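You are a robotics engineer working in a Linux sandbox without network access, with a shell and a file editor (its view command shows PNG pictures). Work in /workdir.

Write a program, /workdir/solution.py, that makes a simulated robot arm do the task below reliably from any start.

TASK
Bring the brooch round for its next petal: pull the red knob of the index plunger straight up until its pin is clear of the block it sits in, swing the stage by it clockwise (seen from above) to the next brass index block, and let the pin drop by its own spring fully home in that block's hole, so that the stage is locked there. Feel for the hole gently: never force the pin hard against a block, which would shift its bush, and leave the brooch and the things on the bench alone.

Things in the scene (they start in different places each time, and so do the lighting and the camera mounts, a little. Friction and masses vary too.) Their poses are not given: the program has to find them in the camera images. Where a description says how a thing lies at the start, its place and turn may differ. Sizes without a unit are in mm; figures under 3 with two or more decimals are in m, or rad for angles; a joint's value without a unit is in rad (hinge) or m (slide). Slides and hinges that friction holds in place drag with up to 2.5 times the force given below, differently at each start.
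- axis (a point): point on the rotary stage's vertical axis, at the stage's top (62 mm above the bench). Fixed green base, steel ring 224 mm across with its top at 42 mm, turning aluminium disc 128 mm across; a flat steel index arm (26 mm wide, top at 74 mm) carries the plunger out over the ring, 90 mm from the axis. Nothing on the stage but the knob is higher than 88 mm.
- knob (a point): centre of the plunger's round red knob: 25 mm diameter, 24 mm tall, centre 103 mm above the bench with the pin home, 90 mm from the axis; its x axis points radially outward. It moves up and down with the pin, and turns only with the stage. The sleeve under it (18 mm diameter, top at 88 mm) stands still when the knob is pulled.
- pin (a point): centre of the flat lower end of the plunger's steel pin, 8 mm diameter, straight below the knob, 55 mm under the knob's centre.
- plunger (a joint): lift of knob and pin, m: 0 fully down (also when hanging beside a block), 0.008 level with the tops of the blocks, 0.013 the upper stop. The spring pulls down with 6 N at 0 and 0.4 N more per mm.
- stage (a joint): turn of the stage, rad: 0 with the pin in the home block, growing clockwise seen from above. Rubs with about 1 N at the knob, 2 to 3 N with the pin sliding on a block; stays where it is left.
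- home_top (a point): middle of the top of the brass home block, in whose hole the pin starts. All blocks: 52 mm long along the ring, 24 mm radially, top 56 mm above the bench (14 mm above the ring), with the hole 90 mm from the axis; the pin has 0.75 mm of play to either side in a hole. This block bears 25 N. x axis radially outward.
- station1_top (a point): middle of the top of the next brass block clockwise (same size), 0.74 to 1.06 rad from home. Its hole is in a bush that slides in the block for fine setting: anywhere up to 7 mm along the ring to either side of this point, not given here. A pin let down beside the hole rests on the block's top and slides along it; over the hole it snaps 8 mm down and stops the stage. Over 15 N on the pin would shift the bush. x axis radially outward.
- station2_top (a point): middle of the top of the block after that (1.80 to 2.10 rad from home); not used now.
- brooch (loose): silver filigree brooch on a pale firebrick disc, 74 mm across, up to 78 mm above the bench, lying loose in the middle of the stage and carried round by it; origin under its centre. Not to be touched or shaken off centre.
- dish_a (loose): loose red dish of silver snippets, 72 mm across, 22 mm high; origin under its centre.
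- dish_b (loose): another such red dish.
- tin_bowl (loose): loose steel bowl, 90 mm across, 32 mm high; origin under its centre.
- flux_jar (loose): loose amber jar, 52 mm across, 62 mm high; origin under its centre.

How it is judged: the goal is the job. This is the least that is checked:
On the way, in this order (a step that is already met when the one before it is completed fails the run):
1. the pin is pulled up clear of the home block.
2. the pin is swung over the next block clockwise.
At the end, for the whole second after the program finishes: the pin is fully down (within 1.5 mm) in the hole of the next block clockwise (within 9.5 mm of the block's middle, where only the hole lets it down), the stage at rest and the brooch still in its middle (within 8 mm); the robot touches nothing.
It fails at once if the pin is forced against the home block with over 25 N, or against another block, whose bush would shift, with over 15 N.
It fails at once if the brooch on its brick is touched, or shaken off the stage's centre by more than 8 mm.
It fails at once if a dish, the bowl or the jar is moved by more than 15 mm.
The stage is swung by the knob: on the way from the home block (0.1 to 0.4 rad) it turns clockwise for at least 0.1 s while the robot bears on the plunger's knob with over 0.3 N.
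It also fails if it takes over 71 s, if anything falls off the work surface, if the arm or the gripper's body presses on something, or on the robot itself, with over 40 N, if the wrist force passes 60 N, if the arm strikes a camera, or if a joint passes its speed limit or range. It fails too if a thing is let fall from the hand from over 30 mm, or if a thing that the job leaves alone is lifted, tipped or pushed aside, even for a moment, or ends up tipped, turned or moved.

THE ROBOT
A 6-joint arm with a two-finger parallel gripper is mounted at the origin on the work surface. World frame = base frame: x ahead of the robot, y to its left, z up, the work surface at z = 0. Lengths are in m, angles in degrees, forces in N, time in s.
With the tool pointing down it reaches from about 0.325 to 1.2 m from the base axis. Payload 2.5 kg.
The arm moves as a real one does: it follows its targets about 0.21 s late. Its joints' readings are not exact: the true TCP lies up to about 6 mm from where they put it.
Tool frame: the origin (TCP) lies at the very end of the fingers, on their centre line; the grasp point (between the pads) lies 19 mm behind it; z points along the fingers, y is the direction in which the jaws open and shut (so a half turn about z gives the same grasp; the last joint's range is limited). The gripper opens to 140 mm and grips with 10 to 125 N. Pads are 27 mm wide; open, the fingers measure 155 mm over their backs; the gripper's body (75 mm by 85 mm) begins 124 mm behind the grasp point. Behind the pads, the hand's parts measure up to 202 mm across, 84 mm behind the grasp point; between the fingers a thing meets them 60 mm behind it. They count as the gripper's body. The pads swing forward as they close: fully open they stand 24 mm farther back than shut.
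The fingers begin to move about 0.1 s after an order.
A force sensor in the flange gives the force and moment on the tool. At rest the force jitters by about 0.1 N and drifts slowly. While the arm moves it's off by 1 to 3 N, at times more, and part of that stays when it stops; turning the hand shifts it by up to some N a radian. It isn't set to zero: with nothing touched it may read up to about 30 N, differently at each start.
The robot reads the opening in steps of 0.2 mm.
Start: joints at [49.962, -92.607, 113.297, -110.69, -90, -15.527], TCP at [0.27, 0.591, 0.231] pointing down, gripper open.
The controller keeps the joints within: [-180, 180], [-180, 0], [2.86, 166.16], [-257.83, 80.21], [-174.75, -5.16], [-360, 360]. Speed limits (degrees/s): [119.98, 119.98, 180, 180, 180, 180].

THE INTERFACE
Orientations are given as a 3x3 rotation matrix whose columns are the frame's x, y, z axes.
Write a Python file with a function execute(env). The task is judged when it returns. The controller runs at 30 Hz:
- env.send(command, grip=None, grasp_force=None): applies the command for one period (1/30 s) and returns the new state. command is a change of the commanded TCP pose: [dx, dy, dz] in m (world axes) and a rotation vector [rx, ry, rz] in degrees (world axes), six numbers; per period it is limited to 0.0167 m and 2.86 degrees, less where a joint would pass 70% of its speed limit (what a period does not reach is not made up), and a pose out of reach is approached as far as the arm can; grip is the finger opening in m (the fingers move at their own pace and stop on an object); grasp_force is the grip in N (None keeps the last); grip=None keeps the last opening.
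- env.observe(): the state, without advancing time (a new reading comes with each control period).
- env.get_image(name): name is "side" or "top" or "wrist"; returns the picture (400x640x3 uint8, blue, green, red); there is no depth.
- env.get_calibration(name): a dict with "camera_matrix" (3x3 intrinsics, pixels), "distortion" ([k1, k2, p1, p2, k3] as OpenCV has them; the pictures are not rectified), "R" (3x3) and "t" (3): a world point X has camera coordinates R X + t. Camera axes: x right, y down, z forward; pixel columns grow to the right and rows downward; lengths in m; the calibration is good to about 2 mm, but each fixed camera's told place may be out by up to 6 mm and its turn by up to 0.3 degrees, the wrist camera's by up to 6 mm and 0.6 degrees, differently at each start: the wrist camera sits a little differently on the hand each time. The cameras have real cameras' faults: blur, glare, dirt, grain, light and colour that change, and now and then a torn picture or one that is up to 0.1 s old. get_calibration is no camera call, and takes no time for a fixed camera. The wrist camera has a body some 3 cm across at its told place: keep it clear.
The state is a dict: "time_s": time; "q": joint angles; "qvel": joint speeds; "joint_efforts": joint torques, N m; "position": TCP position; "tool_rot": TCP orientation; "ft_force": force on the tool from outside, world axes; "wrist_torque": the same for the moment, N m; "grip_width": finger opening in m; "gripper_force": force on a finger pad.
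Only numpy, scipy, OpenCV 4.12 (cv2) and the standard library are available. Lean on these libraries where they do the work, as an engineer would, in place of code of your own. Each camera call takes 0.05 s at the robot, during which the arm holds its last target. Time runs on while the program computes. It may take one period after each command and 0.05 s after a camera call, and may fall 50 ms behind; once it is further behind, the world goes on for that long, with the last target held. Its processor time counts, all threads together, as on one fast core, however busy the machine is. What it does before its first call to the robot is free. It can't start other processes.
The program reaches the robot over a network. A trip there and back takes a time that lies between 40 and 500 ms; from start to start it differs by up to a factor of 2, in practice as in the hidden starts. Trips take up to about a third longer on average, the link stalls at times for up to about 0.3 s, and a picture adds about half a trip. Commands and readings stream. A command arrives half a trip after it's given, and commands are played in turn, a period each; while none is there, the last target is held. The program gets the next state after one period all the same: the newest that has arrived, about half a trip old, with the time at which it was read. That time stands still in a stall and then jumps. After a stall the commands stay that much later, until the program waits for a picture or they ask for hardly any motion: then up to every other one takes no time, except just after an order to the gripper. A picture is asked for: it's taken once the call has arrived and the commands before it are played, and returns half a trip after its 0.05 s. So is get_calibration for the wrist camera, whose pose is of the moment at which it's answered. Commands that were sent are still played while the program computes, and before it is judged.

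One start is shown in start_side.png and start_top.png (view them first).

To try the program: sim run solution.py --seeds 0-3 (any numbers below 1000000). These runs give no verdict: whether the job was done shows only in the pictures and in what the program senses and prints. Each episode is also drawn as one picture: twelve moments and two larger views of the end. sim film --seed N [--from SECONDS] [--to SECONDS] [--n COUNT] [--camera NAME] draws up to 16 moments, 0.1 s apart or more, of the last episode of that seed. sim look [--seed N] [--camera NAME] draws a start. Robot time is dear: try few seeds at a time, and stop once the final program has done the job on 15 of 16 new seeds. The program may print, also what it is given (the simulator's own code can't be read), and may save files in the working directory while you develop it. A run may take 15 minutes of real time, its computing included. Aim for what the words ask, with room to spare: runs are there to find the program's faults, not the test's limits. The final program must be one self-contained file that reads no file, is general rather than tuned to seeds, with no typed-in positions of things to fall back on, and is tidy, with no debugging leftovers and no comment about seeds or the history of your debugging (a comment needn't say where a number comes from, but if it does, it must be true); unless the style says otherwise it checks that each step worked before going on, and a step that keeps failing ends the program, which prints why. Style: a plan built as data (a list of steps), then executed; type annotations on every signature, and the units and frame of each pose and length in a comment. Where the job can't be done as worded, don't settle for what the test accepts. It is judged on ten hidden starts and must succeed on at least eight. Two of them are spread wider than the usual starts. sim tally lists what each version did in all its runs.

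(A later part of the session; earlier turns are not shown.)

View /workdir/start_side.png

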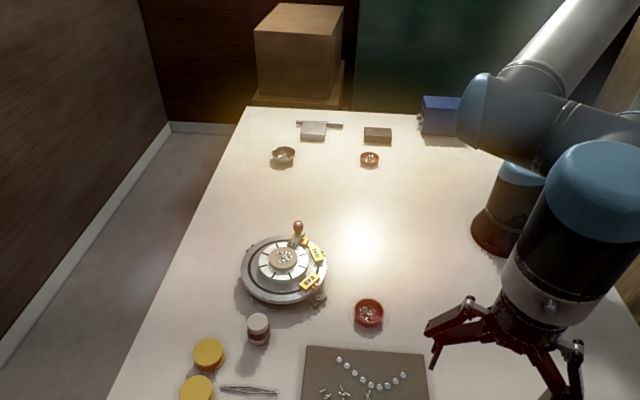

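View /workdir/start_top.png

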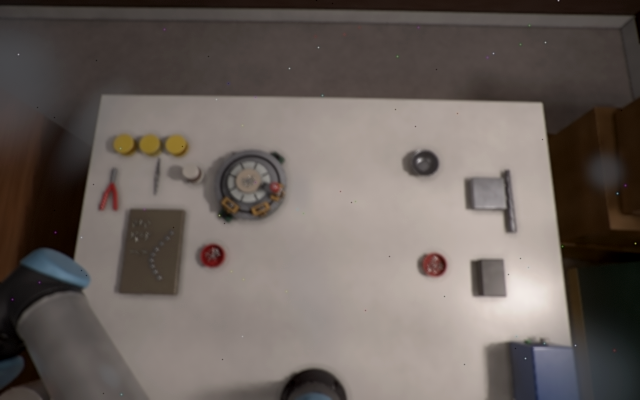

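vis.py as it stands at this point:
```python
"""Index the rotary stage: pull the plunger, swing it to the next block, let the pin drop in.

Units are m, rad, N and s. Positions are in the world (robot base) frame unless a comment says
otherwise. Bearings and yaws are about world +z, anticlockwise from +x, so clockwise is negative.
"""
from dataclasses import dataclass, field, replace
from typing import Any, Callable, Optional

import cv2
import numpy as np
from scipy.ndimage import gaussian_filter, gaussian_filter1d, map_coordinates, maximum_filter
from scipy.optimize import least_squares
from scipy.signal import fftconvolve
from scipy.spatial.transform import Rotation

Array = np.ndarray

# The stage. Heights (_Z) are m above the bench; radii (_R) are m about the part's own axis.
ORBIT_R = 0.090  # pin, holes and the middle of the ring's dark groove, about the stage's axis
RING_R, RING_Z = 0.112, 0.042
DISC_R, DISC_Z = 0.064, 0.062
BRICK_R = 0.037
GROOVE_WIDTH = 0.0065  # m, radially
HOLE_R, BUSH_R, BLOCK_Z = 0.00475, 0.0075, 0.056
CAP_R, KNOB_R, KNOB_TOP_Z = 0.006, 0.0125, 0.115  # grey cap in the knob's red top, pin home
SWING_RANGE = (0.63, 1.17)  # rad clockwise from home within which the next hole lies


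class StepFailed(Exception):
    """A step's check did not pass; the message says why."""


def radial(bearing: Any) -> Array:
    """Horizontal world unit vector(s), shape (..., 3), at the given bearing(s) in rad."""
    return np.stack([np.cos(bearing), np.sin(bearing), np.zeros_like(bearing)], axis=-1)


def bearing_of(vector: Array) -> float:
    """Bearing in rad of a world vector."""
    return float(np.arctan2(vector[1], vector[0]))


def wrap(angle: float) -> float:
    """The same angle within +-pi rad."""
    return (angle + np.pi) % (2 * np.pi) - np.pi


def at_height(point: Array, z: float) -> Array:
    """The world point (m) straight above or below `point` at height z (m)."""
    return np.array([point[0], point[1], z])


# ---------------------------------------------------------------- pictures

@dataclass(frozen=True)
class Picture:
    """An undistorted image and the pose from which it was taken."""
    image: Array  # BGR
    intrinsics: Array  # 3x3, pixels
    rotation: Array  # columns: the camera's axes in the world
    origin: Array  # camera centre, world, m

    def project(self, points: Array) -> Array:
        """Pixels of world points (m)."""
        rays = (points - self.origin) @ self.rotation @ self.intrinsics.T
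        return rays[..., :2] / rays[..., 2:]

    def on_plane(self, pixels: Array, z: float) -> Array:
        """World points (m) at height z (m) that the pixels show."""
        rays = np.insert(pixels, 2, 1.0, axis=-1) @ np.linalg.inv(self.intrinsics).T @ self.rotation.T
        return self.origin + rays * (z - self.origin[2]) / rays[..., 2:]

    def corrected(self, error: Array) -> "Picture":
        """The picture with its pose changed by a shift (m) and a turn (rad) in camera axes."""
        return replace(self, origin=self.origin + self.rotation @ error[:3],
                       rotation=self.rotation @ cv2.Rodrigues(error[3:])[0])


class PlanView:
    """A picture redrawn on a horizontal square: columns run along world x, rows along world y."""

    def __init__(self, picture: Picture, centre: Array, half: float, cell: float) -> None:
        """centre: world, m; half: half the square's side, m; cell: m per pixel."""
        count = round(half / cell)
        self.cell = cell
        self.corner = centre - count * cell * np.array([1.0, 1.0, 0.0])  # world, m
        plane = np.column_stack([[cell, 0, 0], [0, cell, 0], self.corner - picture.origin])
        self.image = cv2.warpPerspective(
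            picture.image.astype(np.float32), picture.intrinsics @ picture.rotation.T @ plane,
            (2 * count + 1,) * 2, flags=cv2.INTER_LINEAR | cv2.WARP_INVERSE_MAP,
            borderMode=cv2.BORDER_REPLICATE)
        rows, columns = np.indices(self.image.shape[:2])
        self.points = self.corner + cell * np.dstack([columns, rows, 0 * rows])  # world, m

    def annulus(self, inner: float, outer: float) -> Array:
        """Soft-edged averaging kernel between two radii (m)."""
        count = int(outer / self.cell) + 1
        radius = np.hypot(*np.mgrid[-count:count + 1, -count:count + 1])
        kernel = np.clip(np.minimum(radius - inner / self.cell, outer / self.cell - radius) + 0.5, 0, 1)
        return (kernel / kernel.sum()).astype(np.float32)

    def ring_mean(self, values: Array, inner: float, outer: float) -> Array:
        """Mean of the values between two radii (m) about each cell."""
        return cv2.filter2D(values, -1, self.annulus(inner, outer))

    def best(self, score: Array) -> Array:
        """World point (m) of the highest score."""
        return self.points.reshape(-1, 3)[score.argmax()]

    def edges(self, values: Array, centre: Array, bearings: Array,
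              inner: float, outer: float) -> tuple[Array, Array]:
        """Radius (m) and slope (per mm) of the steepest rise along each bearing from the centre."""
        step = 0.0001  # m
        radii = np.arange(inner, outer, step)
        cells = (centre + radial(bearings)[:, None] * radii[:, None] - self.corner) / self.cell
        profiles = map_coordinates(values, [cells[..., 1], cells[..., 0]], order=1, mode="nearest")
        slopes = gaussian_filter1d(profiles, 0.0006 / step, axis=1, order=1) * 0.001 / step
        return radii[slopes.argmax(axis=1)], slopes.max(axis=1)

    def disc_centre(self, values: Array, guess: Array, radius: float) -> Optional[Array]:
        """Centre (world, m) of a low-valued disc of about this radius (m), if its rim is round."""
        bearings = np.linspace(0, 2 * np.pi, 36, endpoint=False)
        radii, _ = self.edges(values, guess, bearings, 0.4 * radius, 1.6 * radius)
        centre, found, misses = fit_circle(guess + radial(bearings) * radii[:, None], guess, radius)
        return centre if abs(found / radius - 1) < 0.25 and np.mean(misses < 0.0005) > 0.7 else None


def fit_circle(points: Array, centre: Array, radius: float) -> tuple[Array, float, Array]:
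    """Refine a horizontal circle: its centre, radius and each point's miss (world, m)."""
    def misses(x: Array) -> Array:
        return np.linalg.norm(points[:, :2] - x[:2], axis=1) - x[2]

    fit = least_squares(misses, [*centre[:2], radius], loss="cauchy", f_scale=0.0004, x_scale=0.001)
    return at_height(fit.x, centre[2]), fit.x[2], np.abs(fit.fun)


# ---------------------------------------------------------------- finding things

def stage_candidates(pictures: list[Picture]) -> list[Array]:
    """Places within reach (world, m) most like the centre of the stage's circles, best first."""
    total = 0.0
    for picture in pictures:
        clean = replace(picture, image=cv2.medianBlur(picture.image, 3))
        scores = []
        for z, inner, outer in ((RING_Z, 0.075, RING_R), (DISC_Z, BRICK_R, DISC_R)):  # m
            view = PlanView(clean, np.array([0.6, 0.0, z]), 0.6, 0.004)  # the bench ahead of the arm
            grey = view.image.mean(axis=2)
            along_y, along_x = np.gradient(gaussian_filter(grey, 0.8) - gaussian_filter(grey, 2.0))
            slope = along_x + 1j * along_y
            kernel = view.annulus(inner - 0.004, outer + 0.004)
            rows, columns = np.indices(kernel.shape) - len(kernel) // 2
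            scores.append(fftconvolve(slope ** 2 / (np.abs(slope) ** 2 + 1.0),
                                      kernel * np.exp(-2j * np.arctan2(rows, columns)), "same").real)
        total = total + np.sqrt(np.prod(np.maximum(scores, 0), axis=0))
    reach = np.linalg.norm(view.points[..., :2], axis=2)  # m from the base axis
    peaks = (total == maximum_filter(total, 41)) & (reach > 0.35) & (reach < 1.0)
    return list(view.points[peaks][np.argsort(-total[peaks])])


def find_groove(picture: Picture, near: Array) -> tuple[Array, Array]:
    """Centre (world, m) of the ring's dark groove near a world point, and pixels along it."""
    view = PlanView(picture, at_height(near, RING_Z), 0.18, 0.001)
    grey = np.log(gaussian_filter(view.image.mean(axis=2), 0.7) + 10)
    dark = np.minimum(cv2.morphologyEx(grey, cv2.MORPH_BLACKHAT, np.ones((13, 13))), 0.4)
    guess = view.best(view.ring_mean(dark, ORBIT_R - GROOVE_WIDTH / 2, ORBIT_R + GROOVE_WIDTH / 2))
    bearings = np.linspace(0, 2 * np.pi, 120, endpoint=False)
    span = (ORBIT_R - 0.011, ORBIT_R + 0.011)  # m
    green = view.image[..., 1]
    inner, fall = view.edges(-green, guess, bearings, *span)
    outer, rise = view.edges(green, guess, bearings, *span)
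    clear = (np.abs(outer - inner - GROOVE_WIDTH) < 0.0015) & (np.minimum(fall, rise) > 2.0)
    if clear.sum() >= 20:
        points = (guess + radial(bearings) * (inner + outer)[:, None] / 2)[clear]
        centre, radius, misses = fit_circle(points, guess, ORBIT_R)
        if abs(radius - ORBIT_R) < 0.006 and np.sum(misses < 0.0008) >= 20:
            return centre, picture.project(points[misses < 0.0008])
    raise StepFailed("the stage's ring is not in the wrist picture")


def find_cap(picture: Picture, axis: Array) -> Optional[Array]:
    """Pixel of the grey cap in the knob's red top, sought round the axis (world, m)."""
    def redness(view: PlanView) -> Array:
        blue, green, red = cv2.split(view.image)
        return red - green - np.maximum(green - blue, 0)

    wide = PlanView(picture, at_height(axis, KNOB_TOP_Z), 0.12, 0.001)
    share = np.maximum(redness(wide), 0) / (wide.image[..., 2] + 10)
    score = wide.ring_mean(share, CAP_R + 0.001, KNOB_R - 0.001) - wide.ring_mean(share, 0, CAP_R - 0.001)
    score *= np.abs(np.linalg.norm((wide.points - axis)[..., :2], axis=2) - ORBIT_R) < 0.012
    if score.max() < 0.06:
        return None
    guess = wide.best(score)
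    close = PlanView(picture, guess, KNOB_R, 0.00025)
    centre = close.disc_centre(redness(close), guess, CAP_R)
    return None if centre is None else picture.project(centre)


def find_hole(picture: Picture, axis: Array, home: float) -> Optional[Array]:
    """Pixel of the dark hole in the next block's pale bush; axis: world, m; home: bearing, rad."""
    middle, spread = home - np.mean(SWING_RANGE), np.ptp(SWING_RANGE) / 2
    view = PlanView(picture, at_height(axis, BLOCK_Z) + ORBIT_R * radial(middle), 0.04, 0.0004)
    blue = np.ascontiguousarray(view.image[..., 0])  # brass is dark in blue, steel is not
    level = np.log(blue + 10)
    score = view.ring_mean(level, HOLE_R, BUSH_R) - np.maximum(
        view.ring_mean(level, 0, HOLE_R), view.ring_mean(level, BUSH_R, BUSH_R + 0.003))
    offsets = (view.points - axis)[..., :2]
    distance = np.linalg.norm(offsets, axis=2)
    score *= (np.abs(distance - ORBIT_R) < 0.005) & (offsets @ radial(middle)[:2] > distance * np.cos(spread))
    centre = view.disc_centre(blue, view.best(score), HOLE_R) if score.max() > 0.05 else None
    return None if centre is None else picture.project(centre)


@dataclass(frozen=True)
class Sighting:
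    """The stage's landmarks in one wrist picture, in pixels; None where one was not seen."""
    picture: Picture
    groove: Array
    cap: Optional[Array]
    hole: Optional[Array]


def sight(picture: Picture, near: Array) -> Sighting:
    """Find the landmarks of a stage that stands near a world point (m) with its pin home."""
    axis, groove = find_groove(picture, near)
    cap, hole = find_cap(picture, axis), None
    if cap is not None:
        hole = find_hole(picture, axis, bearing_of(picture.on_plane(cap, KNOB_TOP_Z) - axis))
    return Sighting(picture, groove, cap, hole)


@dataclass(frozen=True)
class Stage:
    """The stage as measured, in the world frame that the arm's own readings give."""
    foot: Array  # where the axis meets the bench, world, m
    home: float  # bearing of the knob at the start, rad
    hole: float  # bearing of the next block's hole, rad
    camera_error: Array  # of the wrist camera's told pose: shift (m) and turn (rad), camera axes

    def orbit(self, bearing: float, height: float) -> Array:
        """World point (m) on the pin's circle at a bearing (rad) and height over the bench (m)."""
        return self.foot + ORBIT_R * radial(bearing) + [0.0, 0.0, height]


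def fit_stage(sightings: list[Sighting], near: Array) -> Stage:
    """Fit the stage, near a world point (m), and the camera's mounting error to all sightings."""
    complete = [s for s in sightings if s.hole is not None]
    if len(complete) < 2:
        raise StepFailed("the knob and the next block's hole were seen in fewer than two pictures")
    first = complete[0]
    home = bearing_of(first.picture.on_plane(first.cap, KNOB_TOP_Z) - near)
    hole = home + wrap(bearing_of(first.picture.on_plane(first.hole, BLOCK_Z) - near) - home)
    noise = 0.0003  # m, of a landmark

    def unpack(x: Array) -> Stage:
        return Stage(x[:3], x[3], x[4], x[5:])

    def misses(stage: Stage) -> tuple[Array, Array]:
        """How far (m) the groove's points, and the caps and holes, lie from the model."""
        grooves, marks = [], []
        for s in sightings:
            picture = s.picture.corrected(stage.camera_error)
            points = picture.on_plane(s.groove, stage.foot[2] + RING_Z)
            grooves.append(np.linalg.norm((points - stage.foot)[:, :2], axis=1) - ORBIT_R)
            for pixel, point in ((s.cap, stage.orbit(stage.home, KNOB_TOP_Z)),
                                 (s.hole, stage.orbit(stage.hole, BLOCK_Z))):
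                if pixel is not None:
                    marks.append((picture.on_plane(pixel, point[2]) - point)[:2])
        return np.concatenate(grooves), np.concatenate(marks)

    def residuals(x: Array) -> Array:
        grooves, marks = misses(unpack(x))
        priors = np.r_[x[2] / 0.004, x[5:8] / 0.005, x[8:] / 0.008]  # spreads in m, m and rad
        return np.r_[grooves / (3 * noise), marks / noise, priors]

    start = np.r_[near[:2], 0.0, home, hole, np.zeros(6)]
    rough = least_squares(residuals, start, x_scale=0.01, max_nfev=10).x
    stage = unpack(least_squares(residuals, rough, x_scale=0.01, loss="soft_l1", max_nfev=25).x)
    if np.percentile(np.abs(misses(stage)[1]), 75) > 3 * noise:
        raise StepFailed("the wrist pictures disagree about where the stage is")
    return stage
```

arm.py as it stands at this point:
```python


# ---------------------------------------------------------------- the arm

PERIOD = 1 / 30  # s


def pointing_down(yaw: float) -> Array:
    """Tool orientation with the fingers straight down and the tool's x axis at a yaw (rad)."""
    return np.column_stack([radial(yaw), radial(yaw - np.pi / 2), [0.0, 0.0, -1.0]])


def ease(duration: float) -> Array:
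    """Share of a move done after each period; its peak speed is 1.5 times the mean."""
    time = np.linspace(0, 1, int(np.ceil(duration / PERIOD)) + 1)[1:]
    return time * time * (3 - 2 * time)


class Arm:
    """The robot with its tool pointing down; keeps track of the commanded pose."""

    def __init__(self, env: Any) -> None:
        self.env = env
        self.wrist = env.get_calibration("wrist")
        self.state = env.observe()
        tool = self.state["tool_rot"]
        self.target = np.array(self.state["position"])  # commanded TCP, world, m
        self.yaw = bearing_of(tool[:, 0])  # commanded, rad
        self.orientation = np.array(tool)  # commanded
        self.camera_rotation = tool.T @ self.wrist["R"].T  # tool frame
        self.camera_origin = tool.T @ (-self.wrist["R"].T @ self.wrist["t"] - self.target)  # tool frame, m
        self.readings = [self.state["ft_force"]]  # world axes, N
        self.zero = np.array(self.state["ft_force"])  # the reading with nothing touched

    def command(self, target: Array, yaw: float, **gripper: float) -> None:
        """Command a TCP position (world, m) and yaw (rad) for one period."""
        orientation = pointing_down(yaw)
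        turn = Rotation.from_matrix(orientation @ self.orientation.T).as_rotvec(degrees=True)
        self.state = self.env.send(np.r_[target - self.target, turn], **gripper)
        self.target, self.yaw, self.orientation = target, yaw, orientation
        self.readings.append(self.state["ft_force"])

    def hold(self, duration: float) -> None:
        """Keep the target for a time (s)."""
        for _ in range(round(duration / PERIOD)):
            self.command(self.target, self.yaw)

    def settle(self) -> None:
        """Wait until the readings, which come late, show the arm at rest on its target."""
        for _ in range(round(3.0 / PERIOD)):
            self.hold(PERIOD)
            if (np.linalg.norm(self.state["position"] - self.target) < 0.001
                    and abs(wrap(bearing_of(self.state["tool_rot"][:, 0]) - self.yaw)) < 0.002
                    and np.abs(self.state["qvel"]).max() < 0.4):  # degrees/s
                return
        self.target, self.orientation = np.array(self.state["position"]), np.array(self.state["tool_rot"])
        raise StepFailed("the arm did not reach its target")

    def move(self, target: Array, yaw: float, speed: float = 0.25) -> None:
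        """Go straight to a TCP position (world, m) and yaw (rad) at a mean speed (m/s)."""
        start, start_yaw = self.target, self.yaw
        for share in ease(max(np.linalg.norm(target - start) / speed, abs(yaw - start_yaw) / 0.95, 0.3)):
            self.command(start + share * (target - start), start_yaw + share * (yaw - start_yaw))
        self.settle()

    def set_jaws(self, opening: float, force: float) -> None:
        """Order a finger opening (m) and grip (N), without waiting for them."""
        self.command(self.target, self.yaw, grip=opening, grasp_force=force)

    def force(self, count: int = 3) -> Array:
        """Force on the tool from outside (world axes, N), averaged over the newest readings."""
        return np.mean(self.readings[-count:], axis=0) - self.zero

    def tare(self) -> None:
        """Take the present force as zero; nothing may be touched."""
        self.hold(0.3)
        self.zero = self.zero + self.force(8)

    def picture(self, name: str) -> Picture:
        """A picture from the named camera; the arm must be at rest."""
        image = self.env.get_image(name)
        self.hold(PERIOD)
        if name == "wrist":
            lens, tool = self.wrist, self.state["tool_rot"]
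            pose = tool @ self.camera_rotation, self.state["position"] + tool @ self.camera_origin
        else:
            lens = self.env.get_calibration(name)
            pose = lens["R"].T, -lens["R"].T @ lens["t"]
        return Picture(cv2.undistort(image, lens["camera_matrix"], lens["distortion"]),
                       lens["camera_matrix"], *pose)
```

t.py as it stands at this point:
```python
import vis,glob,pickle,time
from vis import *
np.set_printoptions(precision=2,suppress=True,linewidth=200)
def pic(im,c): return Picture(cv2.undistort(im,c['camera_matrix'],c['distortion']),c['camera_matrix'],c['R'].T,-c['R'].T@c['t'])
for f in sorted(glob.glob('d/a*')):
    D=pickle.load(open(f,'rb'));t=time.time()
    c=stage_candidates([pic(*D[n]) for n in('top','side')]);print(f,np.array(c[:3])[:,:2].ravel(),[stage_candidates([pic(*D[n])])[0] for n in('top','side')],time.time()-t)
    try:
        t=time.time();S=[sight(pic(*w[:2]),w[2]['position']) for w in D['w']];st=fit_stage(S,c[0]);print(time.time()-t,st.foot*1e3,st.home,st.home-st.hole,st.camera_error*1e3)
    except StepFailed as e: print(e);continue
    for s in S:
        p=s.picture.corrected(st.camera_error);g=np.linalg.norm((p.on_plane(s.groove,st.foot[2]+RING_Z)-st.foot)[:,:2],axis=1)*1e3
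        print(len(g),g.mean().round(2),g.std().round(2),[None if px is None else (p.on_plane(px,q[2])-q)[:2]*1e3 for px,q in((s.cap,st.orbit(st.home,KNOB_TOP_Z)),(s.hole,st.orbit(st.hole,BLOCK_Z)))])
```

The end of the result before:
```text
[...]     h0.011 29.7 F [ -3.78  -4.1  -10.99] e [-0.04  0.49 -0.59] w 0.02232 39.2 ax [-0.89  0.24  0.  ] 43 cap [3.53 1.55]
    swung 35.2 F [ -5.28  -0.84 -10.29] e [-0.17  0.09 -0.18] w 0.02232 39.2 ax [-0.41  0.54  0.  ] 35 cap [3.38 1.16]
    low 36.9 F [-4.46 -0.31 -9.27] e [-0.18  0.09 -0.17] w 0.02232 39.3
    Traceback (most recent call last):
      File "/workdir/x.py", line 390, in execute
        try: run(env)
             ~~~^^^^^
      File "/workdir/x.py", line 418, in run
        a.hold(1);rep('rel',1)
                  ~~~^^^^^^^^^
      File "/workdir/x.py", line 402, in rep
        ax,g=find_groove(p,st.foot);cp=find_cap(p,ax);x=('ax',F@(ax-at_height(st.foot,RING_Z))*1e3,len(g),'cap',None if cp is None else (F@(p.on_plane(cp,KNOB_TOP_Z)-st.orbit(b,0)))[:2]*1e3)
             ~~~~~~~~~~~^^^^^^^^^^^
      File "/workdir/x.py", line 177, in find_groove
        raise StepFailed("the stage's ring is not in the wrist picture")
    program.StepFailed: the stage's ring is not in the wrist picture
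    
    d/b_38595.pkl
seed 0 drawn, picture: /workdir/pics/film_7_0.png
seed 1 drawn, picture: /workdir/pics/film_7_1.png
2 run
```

```bash
cd /workdir; python3 -c "import matplotlib; print(1)"; cat > pl.py <<'E'
import sys,pickle,cv2,numpy as np
rows=[];ims=[]
for f in sys.argv[1:]:
    D=pickle.load(open(f,'rb'));L=D['L']
    t=np.array([l[2]['time_s'] for l in L]);R=np.array([l[2]['tool_rot'] for l in L]);F=np.array([l[2]['ft_force'] for l in L]);P=np.array([l[2]['position'] for l in L]);w=np.array([l[2]['grip_width'] for l in L])
    i=np.argmax(w<.035);F=F-F[i-8:i].mean(0);F=-np.einsum('nij,ni->nj',R,F)
    im=np.full((420,1920,3),255,'u1');X=lambda t:(t-t0)*1900/(t1-t0);t0=t[i]-3;t1=t[-1]
    for v in range(-20,21,5): cv2.line(im,(0,210-v*10),(1920,210-v*10),(210,)*3);cv2.putText(im,str(v),(0,210-v*10),0,.4,0)
    for v in range(int(t0)+1,int(t1)+1): cv2.putText(im,str(v),(int(X(v)),415),0,.4,0)
    for y,c in((F[:,0],(0,0,255)),(F[:,1],(0,160,0)),(F[:,2],(255,0,0)),((P[:,2]-P[i,2])*1e3,(0,0,0)),(w*1e3-25,(200,0,200))):
        cv2.polylines(im,[np.c_[X(t),210-y*10].astype('i4')],False,c)
    rows.append(im);ims.append(np.hstack([x[1] for x in D['I'][-3:]]))
cv2.imwrite('m.png',np.vstack(rows));cv2.imwrite('m2.png',np.vstack(ims))
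E
python3 pl.py d/b_27303.pkl d/b_38595.pkl
```

View /workdir/m.png

View /workdir/m2.png

```text
Traceback (most recent call last):
  File "<string>", line 1, in <module>
    import matplotlib; print(1)
    ^^^^^^^^^^^^^^^^^
ModuleNotFoundError: No module named 'matplotlib'
```

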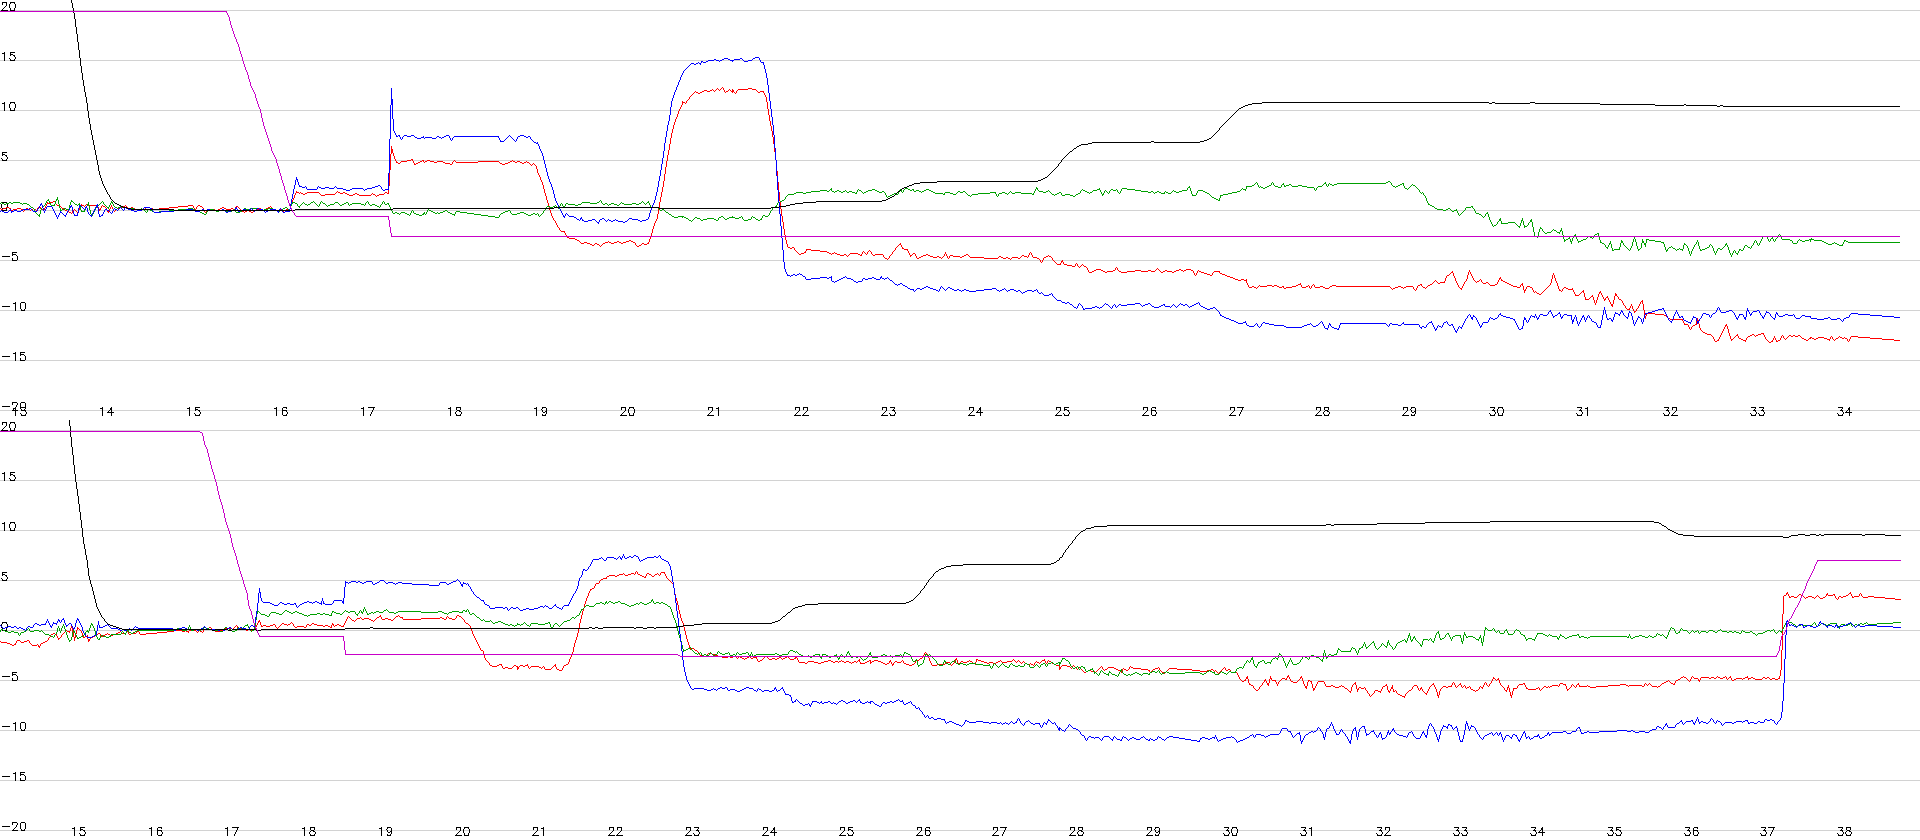

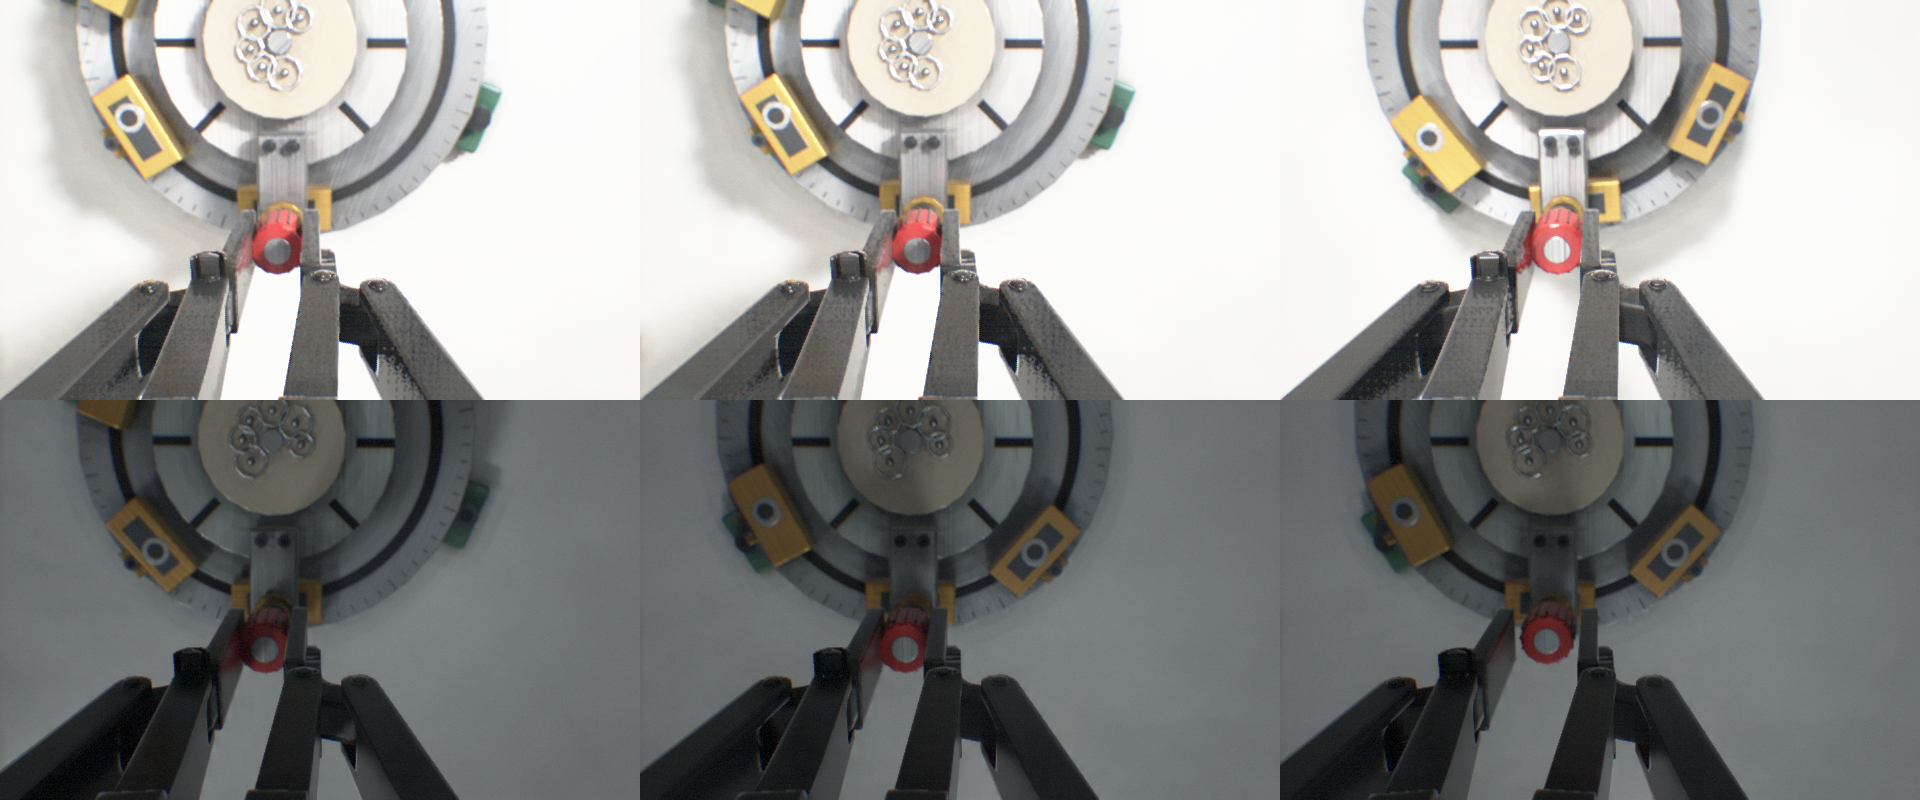

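```bash
cd /workdir; python3 - <<'E'
s=open('vis.py').read()
def rp(a,b):
    global s
    assert a in s,a
    s=s.replace(a,b)
i=s.index('    def corrected(');j=s.index('\nclass PlanView');s=s[:i]+s[j:]
rp('''def find_groove(picture: Picture, near: Array) -> tuple[Array, Array]:
    """Centre (world, m) of the ring's dark groove near a world point, and pixels along it."""
    view = PlanView(picture, at_height(near, RING_Z), 0.18, 0.001)''','''def find_groove(picture: Picture, near: Array, within: float) -> tuple[Array, Array]:
    """Centre (world, m) of the ring's dark groove, `within` m of a point, and pixels along it."""
    near = at_height(near, RING_Z)
    view = PlanView(picture, near, RING_R + within, 0.001)''')
rp('''    guess = view.best(view.ring_mean(dark, ORBIT_R - GROOVE_WIDTH / 2, ORBIT_R + GROOVE_WIDTH / 2))
''','''    score = (view.ring_mean(dark, ORBIT_R - GROOVE_WIDTH / 2, ORBIT_R + GROOVE_WIDTH / 2)
             - view.ring_mean(dark, ORBIT_R - 2 * GROOVE_WIDTH, ORBIT_R + 2 * GROOVE_WIDTH))
    guess = view.best(score * (np.linalg.norm(view.points - near, axis=2) < within))
''')
rp('find_groove(picture, near)\n','find_groove(picture, near, 0.06)\n')
rp('''camera axes

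    def orbit''','''camera axes
    lean: Array  # true lean of the hand when it reads as upright, about world x and y, rad

    def correct(self, picture: Picture) -> Picture:
        """The wrist picture with the errors of its told pose taken out."""
        lean = cv2.Rodrigues(np.r_[self.lean, 0.0])[0]
        hinge = self.foot + [0.0, 0.0, KNOB_TOP_Z]  # world, m
        origin = picture.origin + picture.rotation @ self.camera_error[:3]
        return replace(picture, origin=hinge + lean @ (origin - hinge),
                       rotation=lean @ picture.rotation @ cv2.Rodrigues(self.camera_error[3:])[0])

    def orbit''')
rp('x[4], x[5:])','x[4], x[5:11], x[11:])')
rp('s.picture.corrected(stage.camera_error)','stage.correct(s.picture)')
rp('np.zeros(6)]','np.zeros(8)]')
rp("and the camera's mounting error to","and the camera's pose errors to")
open('vis.py','w').write(s)
E
sed -i 's/s.picture.corrected(st.camera_error)/st.correct(s.picture)/; s/st.camera_error\*1e3)/st.camera_error*1e3,st.lean*1e3)/' t.py; python3 t.py
cat > job.py <<'E'


# ---------------------------------------------------------------- the job

SURVEY_Z, HOVER_Z, GRIP_Z = 0.200, 0.140, 0.092  # TCP heights above the bench, m
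SURVEY_YAWS = (2.0, 0.45, -1.1)  # rad; half a turn in all, which shows up the camera's own error
PULL = 0.0108  # m the hand rises: the pin is clear at 0.008 and meets its stop at 0.013
PIN_CLEAR, PIN_DROPPED, PIN_HOME = 0.009, 0.005, 0.0015  # limits on the knob's seen lift, m
JAWS_OPEN, JAWS_LOOSE = 0.045, 0.029  # finger openings, m
LIGHT_GRIP, FIRM_GRIP = 10.0, 40.0  # N
FEEL_STEP = 0.001  # m along the ring: less than the pin's play, so a step cannot jam it in the hole
FEEL_FORCE = 9.0  # N along the ring at which feeling in one direction is given up
DEADLINE = 62.0  # s, after which there is only time to let go and leave


@dataclass(frozen=True)
class Knob:
    """The knob as seen from close by."""
    position: Array  # middle of its top, world, m
    bearing: float  # from the stage's axis, rad
    lift: float  # m above its place with the pin home


@dataclass
class Job:
    """What the steps have found out so far."""
    arm: Arm
    near: Optional[Array] = None  # rough place of the stage's axis, world, m
    sightings: list[Sighting] = field(default_factory=list)
    stage: Optional[Stage] = None
    lift_zero: float = 0.0  # the lift the camera reads with the pin home, m


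def require(condition: bool, complaint: str) -> None:
    """Fail the present step unless the condition holds."""
    if not condition:
        raise StepFailed(complaint)


def see_knob(job: Job, tries: int = 3) -> Knob:
    """Measure the knob against the ring in one picture, so that the arm's errors drop out."""
    picture = job.stage.correct(job.arm.picture("wrist"))
    picture = replace(picture, origin=picture.origin - [0.0, 0.0, job.stage.foot[2]])  # z from the bench
    try:
        axis, _ = find_groove(picture, job.stage.foot, 0.005)
        cap = find_cap(picture, axis)
        require(cap is not None, "the knob is not in the wrist picture")
    except StepFailed:
        if tries == 1:
            raise
        return see_knob(job, tries - 1)
    height = newton(lambda z: np.linalg.norm((picture.on_plane(cap, z) - axis)[:2]) - ORBIT_R, KNOB_TOP_Z)
    top = picture.on_plane(cap, height)
    return Knob(top, bearing_of(top - axis), height - KNOB_TOP_Z - job.lift_zero)


def along_ring(arm: Arm, turn: float) -> tuple[Array, float]:
    """TCP (world, m) and yaw (rad) after a turn (rad) about the axis, at which the tool's x points."""
    return arm.target + ORBIT_R * (radial(arm.yaw) - radial(arm.yaw + turn)), arm.yaw + turn


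def ring_force(arm: Arm) -> Array:
    """Force on the hand in N: towards the axis, anticlockwise along the ring, and down."""
    return arm.force() @ arm.state["tool_rot"]


def find_stage(job: Job) -> None:
    """Go to the likeliest places in the fixed cameras until the wrist camera sees the ring."""
    arm = job.arm
    for candidate in stage_candidates([arm.picture("top"), arm.picture("side")])[:3]:
        arm.move(at_height(candidate, SURVEY_Z), SURVEY_YAWS[0])
        picture = arm.picture("wrist")
        try:
            job.near, _ = find_groove(picture, candidate, 0.08)
        except StepFailed:
            continue
        job.sightings = [sight(picture, job.near)]
        return
    raise StepFailed("the stage is at none of the places the fixed cameras suggest")


def survey_stage(job: Job) -> None:
    """Look from more sides and fit the axis, the knob and the next block's hole."""
    arm = job.arm
    first_try = len(job.sightings) == 1
    for yaw in SURVEY_YAWS[1:] if first_try else (-0.3, 1.2):  # rad; a retry looks from in between
        arm.move(arm.target if first_try else at_height(job.near, SURVEY_Z), yaw)
        job.sightings.append(sight(arm.picture("wrist"), job.near))
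    job.stage = fit_stage(job.sightings, job.near)


def straddle_knob(job: Job) -> None:
    """Bring the fingers down either side of the knob, along the ring, and centre them on it."""
    arm, stage = job.arm, job.stage
    yaw = wrap(stage.home + np.pi)
    arm.set_jaws(JAWS_OPEN, LIGHT_GRIP)
    arm.move(stage.orbit(stage.home, HOVER_Z), yaw)
    require(np.linalg.norm((see_knob(job).position - arm.target)[:2]) < 0.005, "the knob is not under the hand")
    arm.tare()
    arm.move(stage.orbit(stage.home, GRIP_Z), yaw, speed=0.05)
    require(np.linalg.norm(arm.force()) < 8.0, "the fingers met something on the way down")
    knob = see_knob(job)
    require(np.linalg.norm((knob.position - arm.target)[:2]) < 0.005, "the knob is not between the fingers")
    job.lift_zero += knob.lift
    arm.move(at_height(knob.position, arm.target[2]), yaw)
    arm.tare()


def grip_knob(job: Job) -> None:
    """Close slowly and lightly, then firm up."""
    arm = job.arm
    for opening in np.linspace(JAWS_OPEN, 0.018, 24):  # m
        arm.set_jaws(opening, LIGHT_GRIP)
    for force in np.linspace(LIGHT_GRIP, FIRM_GRIP, 15):
        arm.set_jaws(0.0, force)
    require(arm.wait_for(lambda: arm.state["gripper_force"] > 0.9 * FIRM_GRIP)
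            and abs(arm.state["grip_width"] - 2 * KNOB_R) < 0.005, "the fingers did not close on the knob")


def pull_knob(job: Job) -> None:
    """Pull straight up until the pin is clear, short of the plunger's stop."""
    arm = job.arm
    arm.move(at_height(arm.target, job.stage.foot[2] + GRIP_Z + PULL), arm.yaw, speed=0.01)
    lift = see_knob(job).lift
    require(lift > PIN_CLEAR, f"the knob rose only {lift * 1000:.1f} mm")


def swing_stage(job: Job) -> None:
    """Carry the knob round to the next hole, turning with it and giving way to radial load."""
    arm = job.arm
    turn = wrap(job.stage.hole + np.pi - arm.yaw)
    for share in np.diff(ease(max(abs(turn) / 0.3, 0.5)), prepend=0.0):  # 0.3 rad/s on average
        inward, sideways, down = ring_force(arm)
        require(down > 4.0, "the spring no longer pulls: the knob has slipped")
        require(abs(sideways) < 14.0, "the stage resists turning")
        give = 4e-5 * (inward - np.clip(inward, -6.0, 6.0)) * PERIOD  # m: 0.04 mm/s per N over 6 N
        target, yaw = along_ring(arm, share * turn)
        arm.command(target + give * radial(yaw), yaw)
    arm.settle()


def align_pin(job: Job) -> None:
    """Correct the stage's turn by eye until the pin is over the hole."""
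    for _ in range(4):
        miss = wrap(job.stage.hole - see_knob(job).bearing)  # rad
        if abs(miss) * ORBIT_R < 0.00025:
            return
        require(abs(miss) * ORBIT_R < 0.01, "the stage did not follow the hand")
        job.arm.move(*along_ring(job.arm, miss), speed=0.01)
    raise StepFailed("the pin would not settle over the hole")


def ease_grip(job: Job) -> None:
    """Slacken the fingers slowly, so that the spring alone draws the knob down between them."""
    arm = job.arm
    for force in np.linspace(FIRM_GRIP, LIGHT_GRIP, 24):
        arm.set_jaws(0.0, force)
    for opening in np.linspace(2 * KNOB_R - 0.003, JAWS_LOOSE, 54):
        arm.set_jaws(opening, LIGHT_GRIP)
    require(arm.wait_for(lambda: arm.state["grip_width"] > JAWS_LOOSE - 0.001), "the fingers did not open")


def feel_along(job: Job, start: Knob, goal: float) -> None:
    """Nudge the loose knob towards a bearing (rad) with one pad until the pin drops or resists."""
    arm, knob = job.arm, start
    turn = wrap(goal - start.bearing)
    slack = np.sign(turn) * (JAWS_LOOSE / 2 - KNOB_R) / ORBIT_R  # rad until the pad meets the knob
    arm.tare()
    arm.move(*along_ring(arm, slack))
    for _ in range(round(abs(turn) * ORBIT_R / FEEL_STEP)):
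        arm.move(*along_ring(arm, np.sign(turn) * FEEL_STEP / ORBIT_R))
        knob = see_knob(job)
        if knob.lift < PIN_DROPPED or abs(ring_force(arm)[1]) > FEEL_FORCE or arm.state["time_s"] > DEADLINE:
            break
    arm.move(*along_ring(arm, (knob.position - arm.target) @ arm.orientation[:, 1] / ORBIT_R))


def seat_pin(job: Job) -> None:
    """If the pin has come to rest on the block's top, feel for the hole to either side."""
    knob = see_knob(job)
    for reach in (-0.003, 0.003, -0.007, 0.007):  # m along the ring from where the hole was seen
        if knob.lift < PIN_DROPPED or job.arm.state["time_s"] > DEADLINE:
            break
        feel_along(job, knob, job.stage.hole + reach / ORBIT_R)
        knob = see_knob(job)
    require(knob.lift < PIN_DROPPED, "the pin did not find the hole")


def withdraw(job: Job) -> None:
    """Open the fingers and rise clear of the knob."""
    arm = job.arm
    arm.set_jaws(JAWS_OPEN, LIGHT_GRIP)
    require(arm.wait_for(lambda: arm.state["grip_width"] > JAWS_OPEN - 0.005), "the fingers did not open")
    arm.move(at_height(arm.target, max(arm.target[2], HOVER_Z)), arm.yaw, speed=0.06)


def confirm_locked(job: Job) -> None:
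    """See that the pin is fully down at the next block's hole."""
    knob = see_knob(job)
    miss = wrap(knob.bearing - job.stage.hole) * ORBIT_R  # m along the ring
    require(knob.lift < PIN_HOME, f"the knob still stands {knob.lift * 1000:.1f} mm high")
    require(abs(miss) < 0.009, f"the pin is down {abs(miss) * 1000:.0f} mm away from the hole")
    print(f"Locked {wrap(job.stage.home - knob.bearing):.3f} rad clockwise from home: "
          f"knob lift {knob.lift * 1000:.1f} mm, {miss * 1000:.1f} mm from the hole as seen.")


@dataclass(frozen=True)
class Step:
    """One step of the plan; its action raises StepFailed if its check does not pass."""
    name: str
    action: Callable[[Job], None]
    tries: int


PLAN = [
    Step("find the stage", find_stage, 2),
    Step("survey the stage", survey_stage, 3),
    Step("straddle the knob", straddle_knob, 2),
    Step("grip the knob", grip_knob, 2),
    Step("pull the pin clear", pull_knob, 2),
    Step("swing to the next block", swing_stage, 1),
    Step("align the pin with the hole", align_pin, 2),
    Step("let the pin down", ease_grip, 1),
    Step("seat the pin", seat_pin, 1),
    Step("withdraw", withdraw, 2),
    Step("confirm the stage is locked", confirm_locked, 2),
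]


def attempt(step: Step, job: Job) -> bool:
    """Run a step until it passes or its tries or the time are used up, printing each failure."""
    for number in range(1, step.tries + 1):
        try:
            step.action(job)
            return True
        except StepFailed as failure:
            print(f"Could not {step.name} (try {number} of {step.tries}): {failure}.")
            if job.arm.state["time_s"] > DEADLINE:
                break
    return False


def execute(env: Any) -> None:
    """Carry out the plan; if a step keeps failing, let go, move clear and stop."""
    job = Job(Arm(env))
    for step in PLAN:
        if not attempt(step, job):
            print(f"Giving up at step '{step.name}'.")
            attempt(Step("withdraw", withdraw, 1), job)
            return
E
python3 - <<'E'
s=open('arm.py').read()
i=s.index('    def settle(');j=s.index('    def move(')
s=s[:i]+'''    def wait_for(self, condition: Callable[[], bool]) -> bool:
        """Keep the target until the readings, which come late, meet a condition; 3 s at most."""
        for _ in range(round(3.0 / PERIOD)):
            self.hold(PERIOD)
            if condition():
                return True
        return False

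    def arrived(self) -> bool:
        """Whether the arm is at rest on its target, give or take its sag under load."""
        return (np.linalg.norm(self.state["position"] - self.target) < 0.002  # m
                and abs(wrap(bearing_of(self.state["tool_rot"][:, 0]) - self.yaw)) < 0.01  # rad
                and np.abs(self.state["qvel"]).max() < 0.4)  # degrees/s

    def settle(self) -> None:
        """Wait for the arm to arrive; if it cannot, take the target back to where it is and fail."""
        self.hold(0.3)  # s, the arm's lag
        if not self.wait_for(self.arrived):
            self.target, self.orientation = np.array(self.state["position"]), np.array(self.state["tool_rot"])
            self.yaw += wrap(bearing_of(self.orientation[:, 0]) - self.yaw)
            raise StepFailed("the arm did not reach its target")

'''+s[j:]
open('arm.py','w').write(s)
E
sed -i 's/import least_squares/import least_squares, newton/' vis.py
cat > dev.py <<'E'
_ex=execute;_sk=see_knob;_at=attempt;BIAS=0
def see_knob(job,tries=3):
    k=_sk(job,tries);a=job.arm
    print('   t%.1f tr%d lift %.2f home %.2f hole %.2f'%(a.state['time_s'],tries,k.lift*1e3,wrap(k.bearing-job.stage.home)*90,wrap(k.bearing-job.stage.hole)*90),'inhand',((k.position-a.target)@a.orientation)[:2]*1e3,'F',ring_force(a))
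    return k
def attempt(step,job):
    r=_at(step,job)
    if step.action is survey_stage and r:
        st=job.stage;print(st.foot*1e3,'%.3f %.3f'%(st.home,st.home-st.hole),st.camera_error*1e3,st.lean*1e3,[(len(s.groove),s.cap is not None,s.hole is not None) for s in job.sightings])
        job.stage=replace(st,hole=st.hole+BIAS/90)
    return r
def execute(env):
    env=Rec(env)
    try:_ex(env)
    except Exception: print(_tb.format_exc())
    env.save('c')
E
cat vis.py arm.py job.py > solution.py; cat solution.py log.py dev.py > x.py; sim run x.py --seeds 0-3
```

```text
d/a_365_-497.pkl [ 0.53  0.06  0.36 -0.47  0.14  0.47] [array([0.53, 0.06, 0.06]), array([0.53, 0.06, 0.06])] 0.11608433723449707
the stage's ring is not in the wrist picture
d/a_515_42.pkl [ 0.52  0.04  0.36 -0.48  0.64  0.37] [array([0.53, 0.02, 0.06]), array([0.52, 0.04, 0.06])] 0.1020956039428711
0.1851198673248291 [523.34  32.6   -0.62] 2.765170961098108 1.1284742469861577 [-2.95 -3.32 -1.77  0.13  7.77  1.95] [-6.75 -1.69]
83 89.94 0.12 [array([0.08, 0.06]), array([ 0.05, -0.09])]
85 90.02 0.12 [array([-0.07, -0.03]), array([-0.09,  0.06])]
83 90.02 0.18 [array([-0.09,  0.  ]), array([0.04, 0.05])]
d/a_569_129.pkl [ 0.56  0.12  0.36 -0.46  0.6  -0.48] [array([0.56, 0.11, 0.06]), array([0.56, 0.12, 0.06])] 0.09996747970581055
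0.18248772621154785 [552.32 114.93  -2.82] -2.7433479440814983 0.8768166684995378 [-0.37  2.07 -4.26  0.99  1.81  0.51] [-6.89 -3.27]
85 89.97 0.13 [array([0.03, 0.07]), array([ 0.28, -0.14])]
83 90.02 0.12 [array([-0.13, -0.07]), array([ 0.02, -0.1 ])]
84 90.04 0.12 [array([-0.03, -0.05]), array([0.18, 0.02])]
d/a_653_33.pkl [ 0.65  0.03  0.36 -0.47  0.61 -0.48] [array([0.65, 0.04, 0.06]), array([0.65, 0.03, 0.06])] 0.09457731246948242
0.18038153648376465 [632.5   34.22  -0.7 ] -2.1873042413739157 0.8499202834626036 [ 3.71 -2.19 -1.69  1.14  2.32 -0.08] [-7.92 -1.77]
84 90.0 0.11 [array([-0.03, -0.06]), array([ 0.51, -0.04])]
84 89.97 0.16 [array([-0.08, -0.06]), array([0.03, 0.02])]
84 90.05 0.15 [array([-0.05, -0.1 ]), array([0.31, 0.07])]
seed 0: ran (33.69 s, 0.18 s of it while the program computed)
  peaks (forces smoothed over 0.04 s; joint_speed as a share of its limit): {'wrist_N': 12.97, 'joint_speed': 0.44}
  printed:
    [523.43  32.78  -0.6 ] 2.768 1.131 [-2.36 -3.29 -1.72  0.48  6.56  1.89] [-4.43 -2.44] [(85, True, True), (85, True, True), (83, True, True)]
       t12.9 tr3 lift -0.89 home 0.06 hole 101.82 inhand [ 0.42 -0.19] F [7.47 4.39 0.09]
       t15.3 tr3 lift -0.63 home 0.08 hole 101.84 inhand [0.47 0.15] F [0.26 0.39 0.55]
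       t19.8 tr3 lift 10.21 home 0.30 hole 102.06 inhand [0.01 0.23] F [ 6.97 -1.65 11.17]
       t24.9 tr3 lift 9.88 home -101.29 hole 0.47 inhand [0.55 1.03] F [12.16  4.8   9.9 ]
       t26.1 tr3 lift 9.84 home -101.76 hole -0.01 inhand [0.55 1.02] F [11.92  4.93  9.69]
       t29.7 tr3 lift 0.65 home -102.18 hole -0.42 inhand [0.64 0.76] F [ 5.86  5.01 -0.1 ]
       t32.1 tr3 lift 0.15 home -102.25 hole -0.50 inhand [0.35 0.63] F [ 6.06  5.32 -0.13]
    Locked 1.136 rad clockwise from home: knob lift 0.1 mm, -0.5 mm from the hole as seen.
    d/c_27303.pkl
seed 1: ran (31.74 s, 0.19 s of it while the program computed)
  peaks (forces smoothed over 0.04 s; joint_speed as a share of its limit): {'wrist_N': 12.97, 'joint_speed': 0.48}
  printed:
    [632.52  34.33  -0.71] -2.187 0.850 [ 3.93 -2.44 -1.76  0.87  1.94 -0.07] [-7.51 -1.76] [(84, True, True), (85, True, True), (83, True, True)]
       t14.1 tr3 lift -0.39 home 0.08 hole 76.59 inhand [ 0.89 -0.26] F [ 0.01 -0.62 -0.2 ]
       t16.4 tr3 lift 0.02 home 0.06 hole 76.56 inhand [ 0.79 -0.09] F [-1.45 -0.58 -0.27]
       t20.9 tr3 lift 9.89 home -0.29 hole 76.21 inhand [ 0.13 -0.37] F [ 3.72  4.27 11.78]
       t24.8 tr3 lift 9.32 home -76.70 hole -0.19 inhand [0.02 0.1 ] F [ 3.65  1.47 10.95]
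       t28.1 tr3 lift -1.00 home -76.68 hole -0.18 inhand [0.02 0.08] F [-3.04  0.25  0.09]
       t30.2 tr3 lift -1.59 home -76.66 hole -0.16 inhand [-0.12 -0.12] F [-3.25  0.18  0.87]
    Locked 0.852 rad clockwise from home: knob lift -1.6 mm, -0.2 mm from the hole as seen.
    d/c_38595.pkl
seed 2: ran (31.19 s, 0.19 s of it while the program computed)
  peaks (forces smoothed over 0.04 s; joint_speed as a share of its limit): {'wrist_N': 13.05, 'joint_speed': 0.44}
  printed:
    [506.26 -44.25  -1.35] 2.809 1.032 [ 0.08 -4.1  -3.44 -1.51 -4.81 -0.84] [-7.46 -0.76] [(82, True, True), (84, True, True), (84, True, True)]
       t12.0 tr3 lift -1.01 home -0.01 hole 92.85 inhand [0.69 0.25] F [-2.04  2.07  0.12]
       t14.1 tr3 lift -0.67 home -0.09 hole 92.78 inhand [0.75 0.45] F [ 0.14 -0.6   0.46]
       t18.3 tr3 lift 10.04 home -0.02 hole 92.84 inhand [-0.04  0.03] F [ 6.78  0.1  10.27]
       t22.8 tr3 lift 9.77 home -93.12 hole -0.25 inhand [0.17 0.96] F [3.7  3.21 9.9 ]
       t23.7 tr3 lift 9.81 home -93.12 hole -0.26 inhand [0.21 0.73] F [3.51 2.41 9.52]
       t24.6 tr3 lift 9.87 home -92.99 hole -0.13 inhand [0.22 0.63] F [3.48 1.26 9.4 ]
       t27.8 tr3 lift 0.42 home -93.17 hole -0.31 inhand [0.25 0.57] F [-0.29  2.49 -0.73]
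       t29.8 tr3 lift 0.11 home -93.18 hole -0.31 inhand [-0.08  0.47] F [-1.39  2.27 -0.4 ]
    Locked 1.035 rad clockwise from home: knob lift 0.1 mm, -0.3 mm from the hole as seen.
    d/c_63413.pkl
seed 3: ran (31.42 s, 0.19 s of it while the program computed)
  peaks (forces smoothed over 0.04 s; joint_speed as a share of its limit): {'wrist_N': 11.85, 'joint_speed': 0.48}
  printed:
    [ 521.34 -150.2    -0.2 ] -2.695 0.976 [-0.3  -0.08 -0.35  0.73  3.43  0.85] [-8.97 -0.73] [(84, True, True), (82, True, True), (83, True, True)]
       t12.9 tr3 lift -0.18 home 0.00 hole 87.81 inhand [1.17 0.01] F [-0.18  1.01  1.04]
       t14.9 tr3 lift 0.05 home -0.03 hole 87.77 inhand [1.04 0.15] F [-0.77 -0.62  0.  ]
       t19.1 tr3 lift 10.20 home -0.15 hole 87.66 inhand [ 0.16 -0.12] F [ 4.45  2.17 11.11]
       t23.2 tr3 lift 9.57 home -88.11 hole -0.30 inhand [-0.1   0.48] F [ 5.13  3.13 10.45]
       t24.2 tr3 lift 9.70 home -88.12 hole -0.31 inhand [-0.03  0.26] F [ 4.95  1.55 10.2 ]
       t25.2 tr3 lift 9.64 home -87.92 hole -0.11 inhand [-0.09  0.14] F [ 5.03  1.07 10.48]
       t28.1 tr3 lift -0.30 home -87.90 hole -0.10 inhand [-0.04  0.19] F [ 0.41  1.46 -0.11]
       t30.0 tr3 lift -0.81 home -87.89 hole -0.08 inhand [-0.17 -0.04] F [0.68 0.67 0.01]
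    Locked 0.977 rad clockwise from home: knob lift -0.8 mm, -0.1 mm from the hole as seen.
    d/c_28061.pkl
seed 0 drawn, picture: /workdir/pics/film_11_0.png
seed 1 drawn, picture: /workdir/pics/film_11_1.png
seed 2 drawn, picture: /workdir/pics/film_11_2.png
seed 3 drawn, picture: /workdir/pics/film_11_3.png
4 run
```

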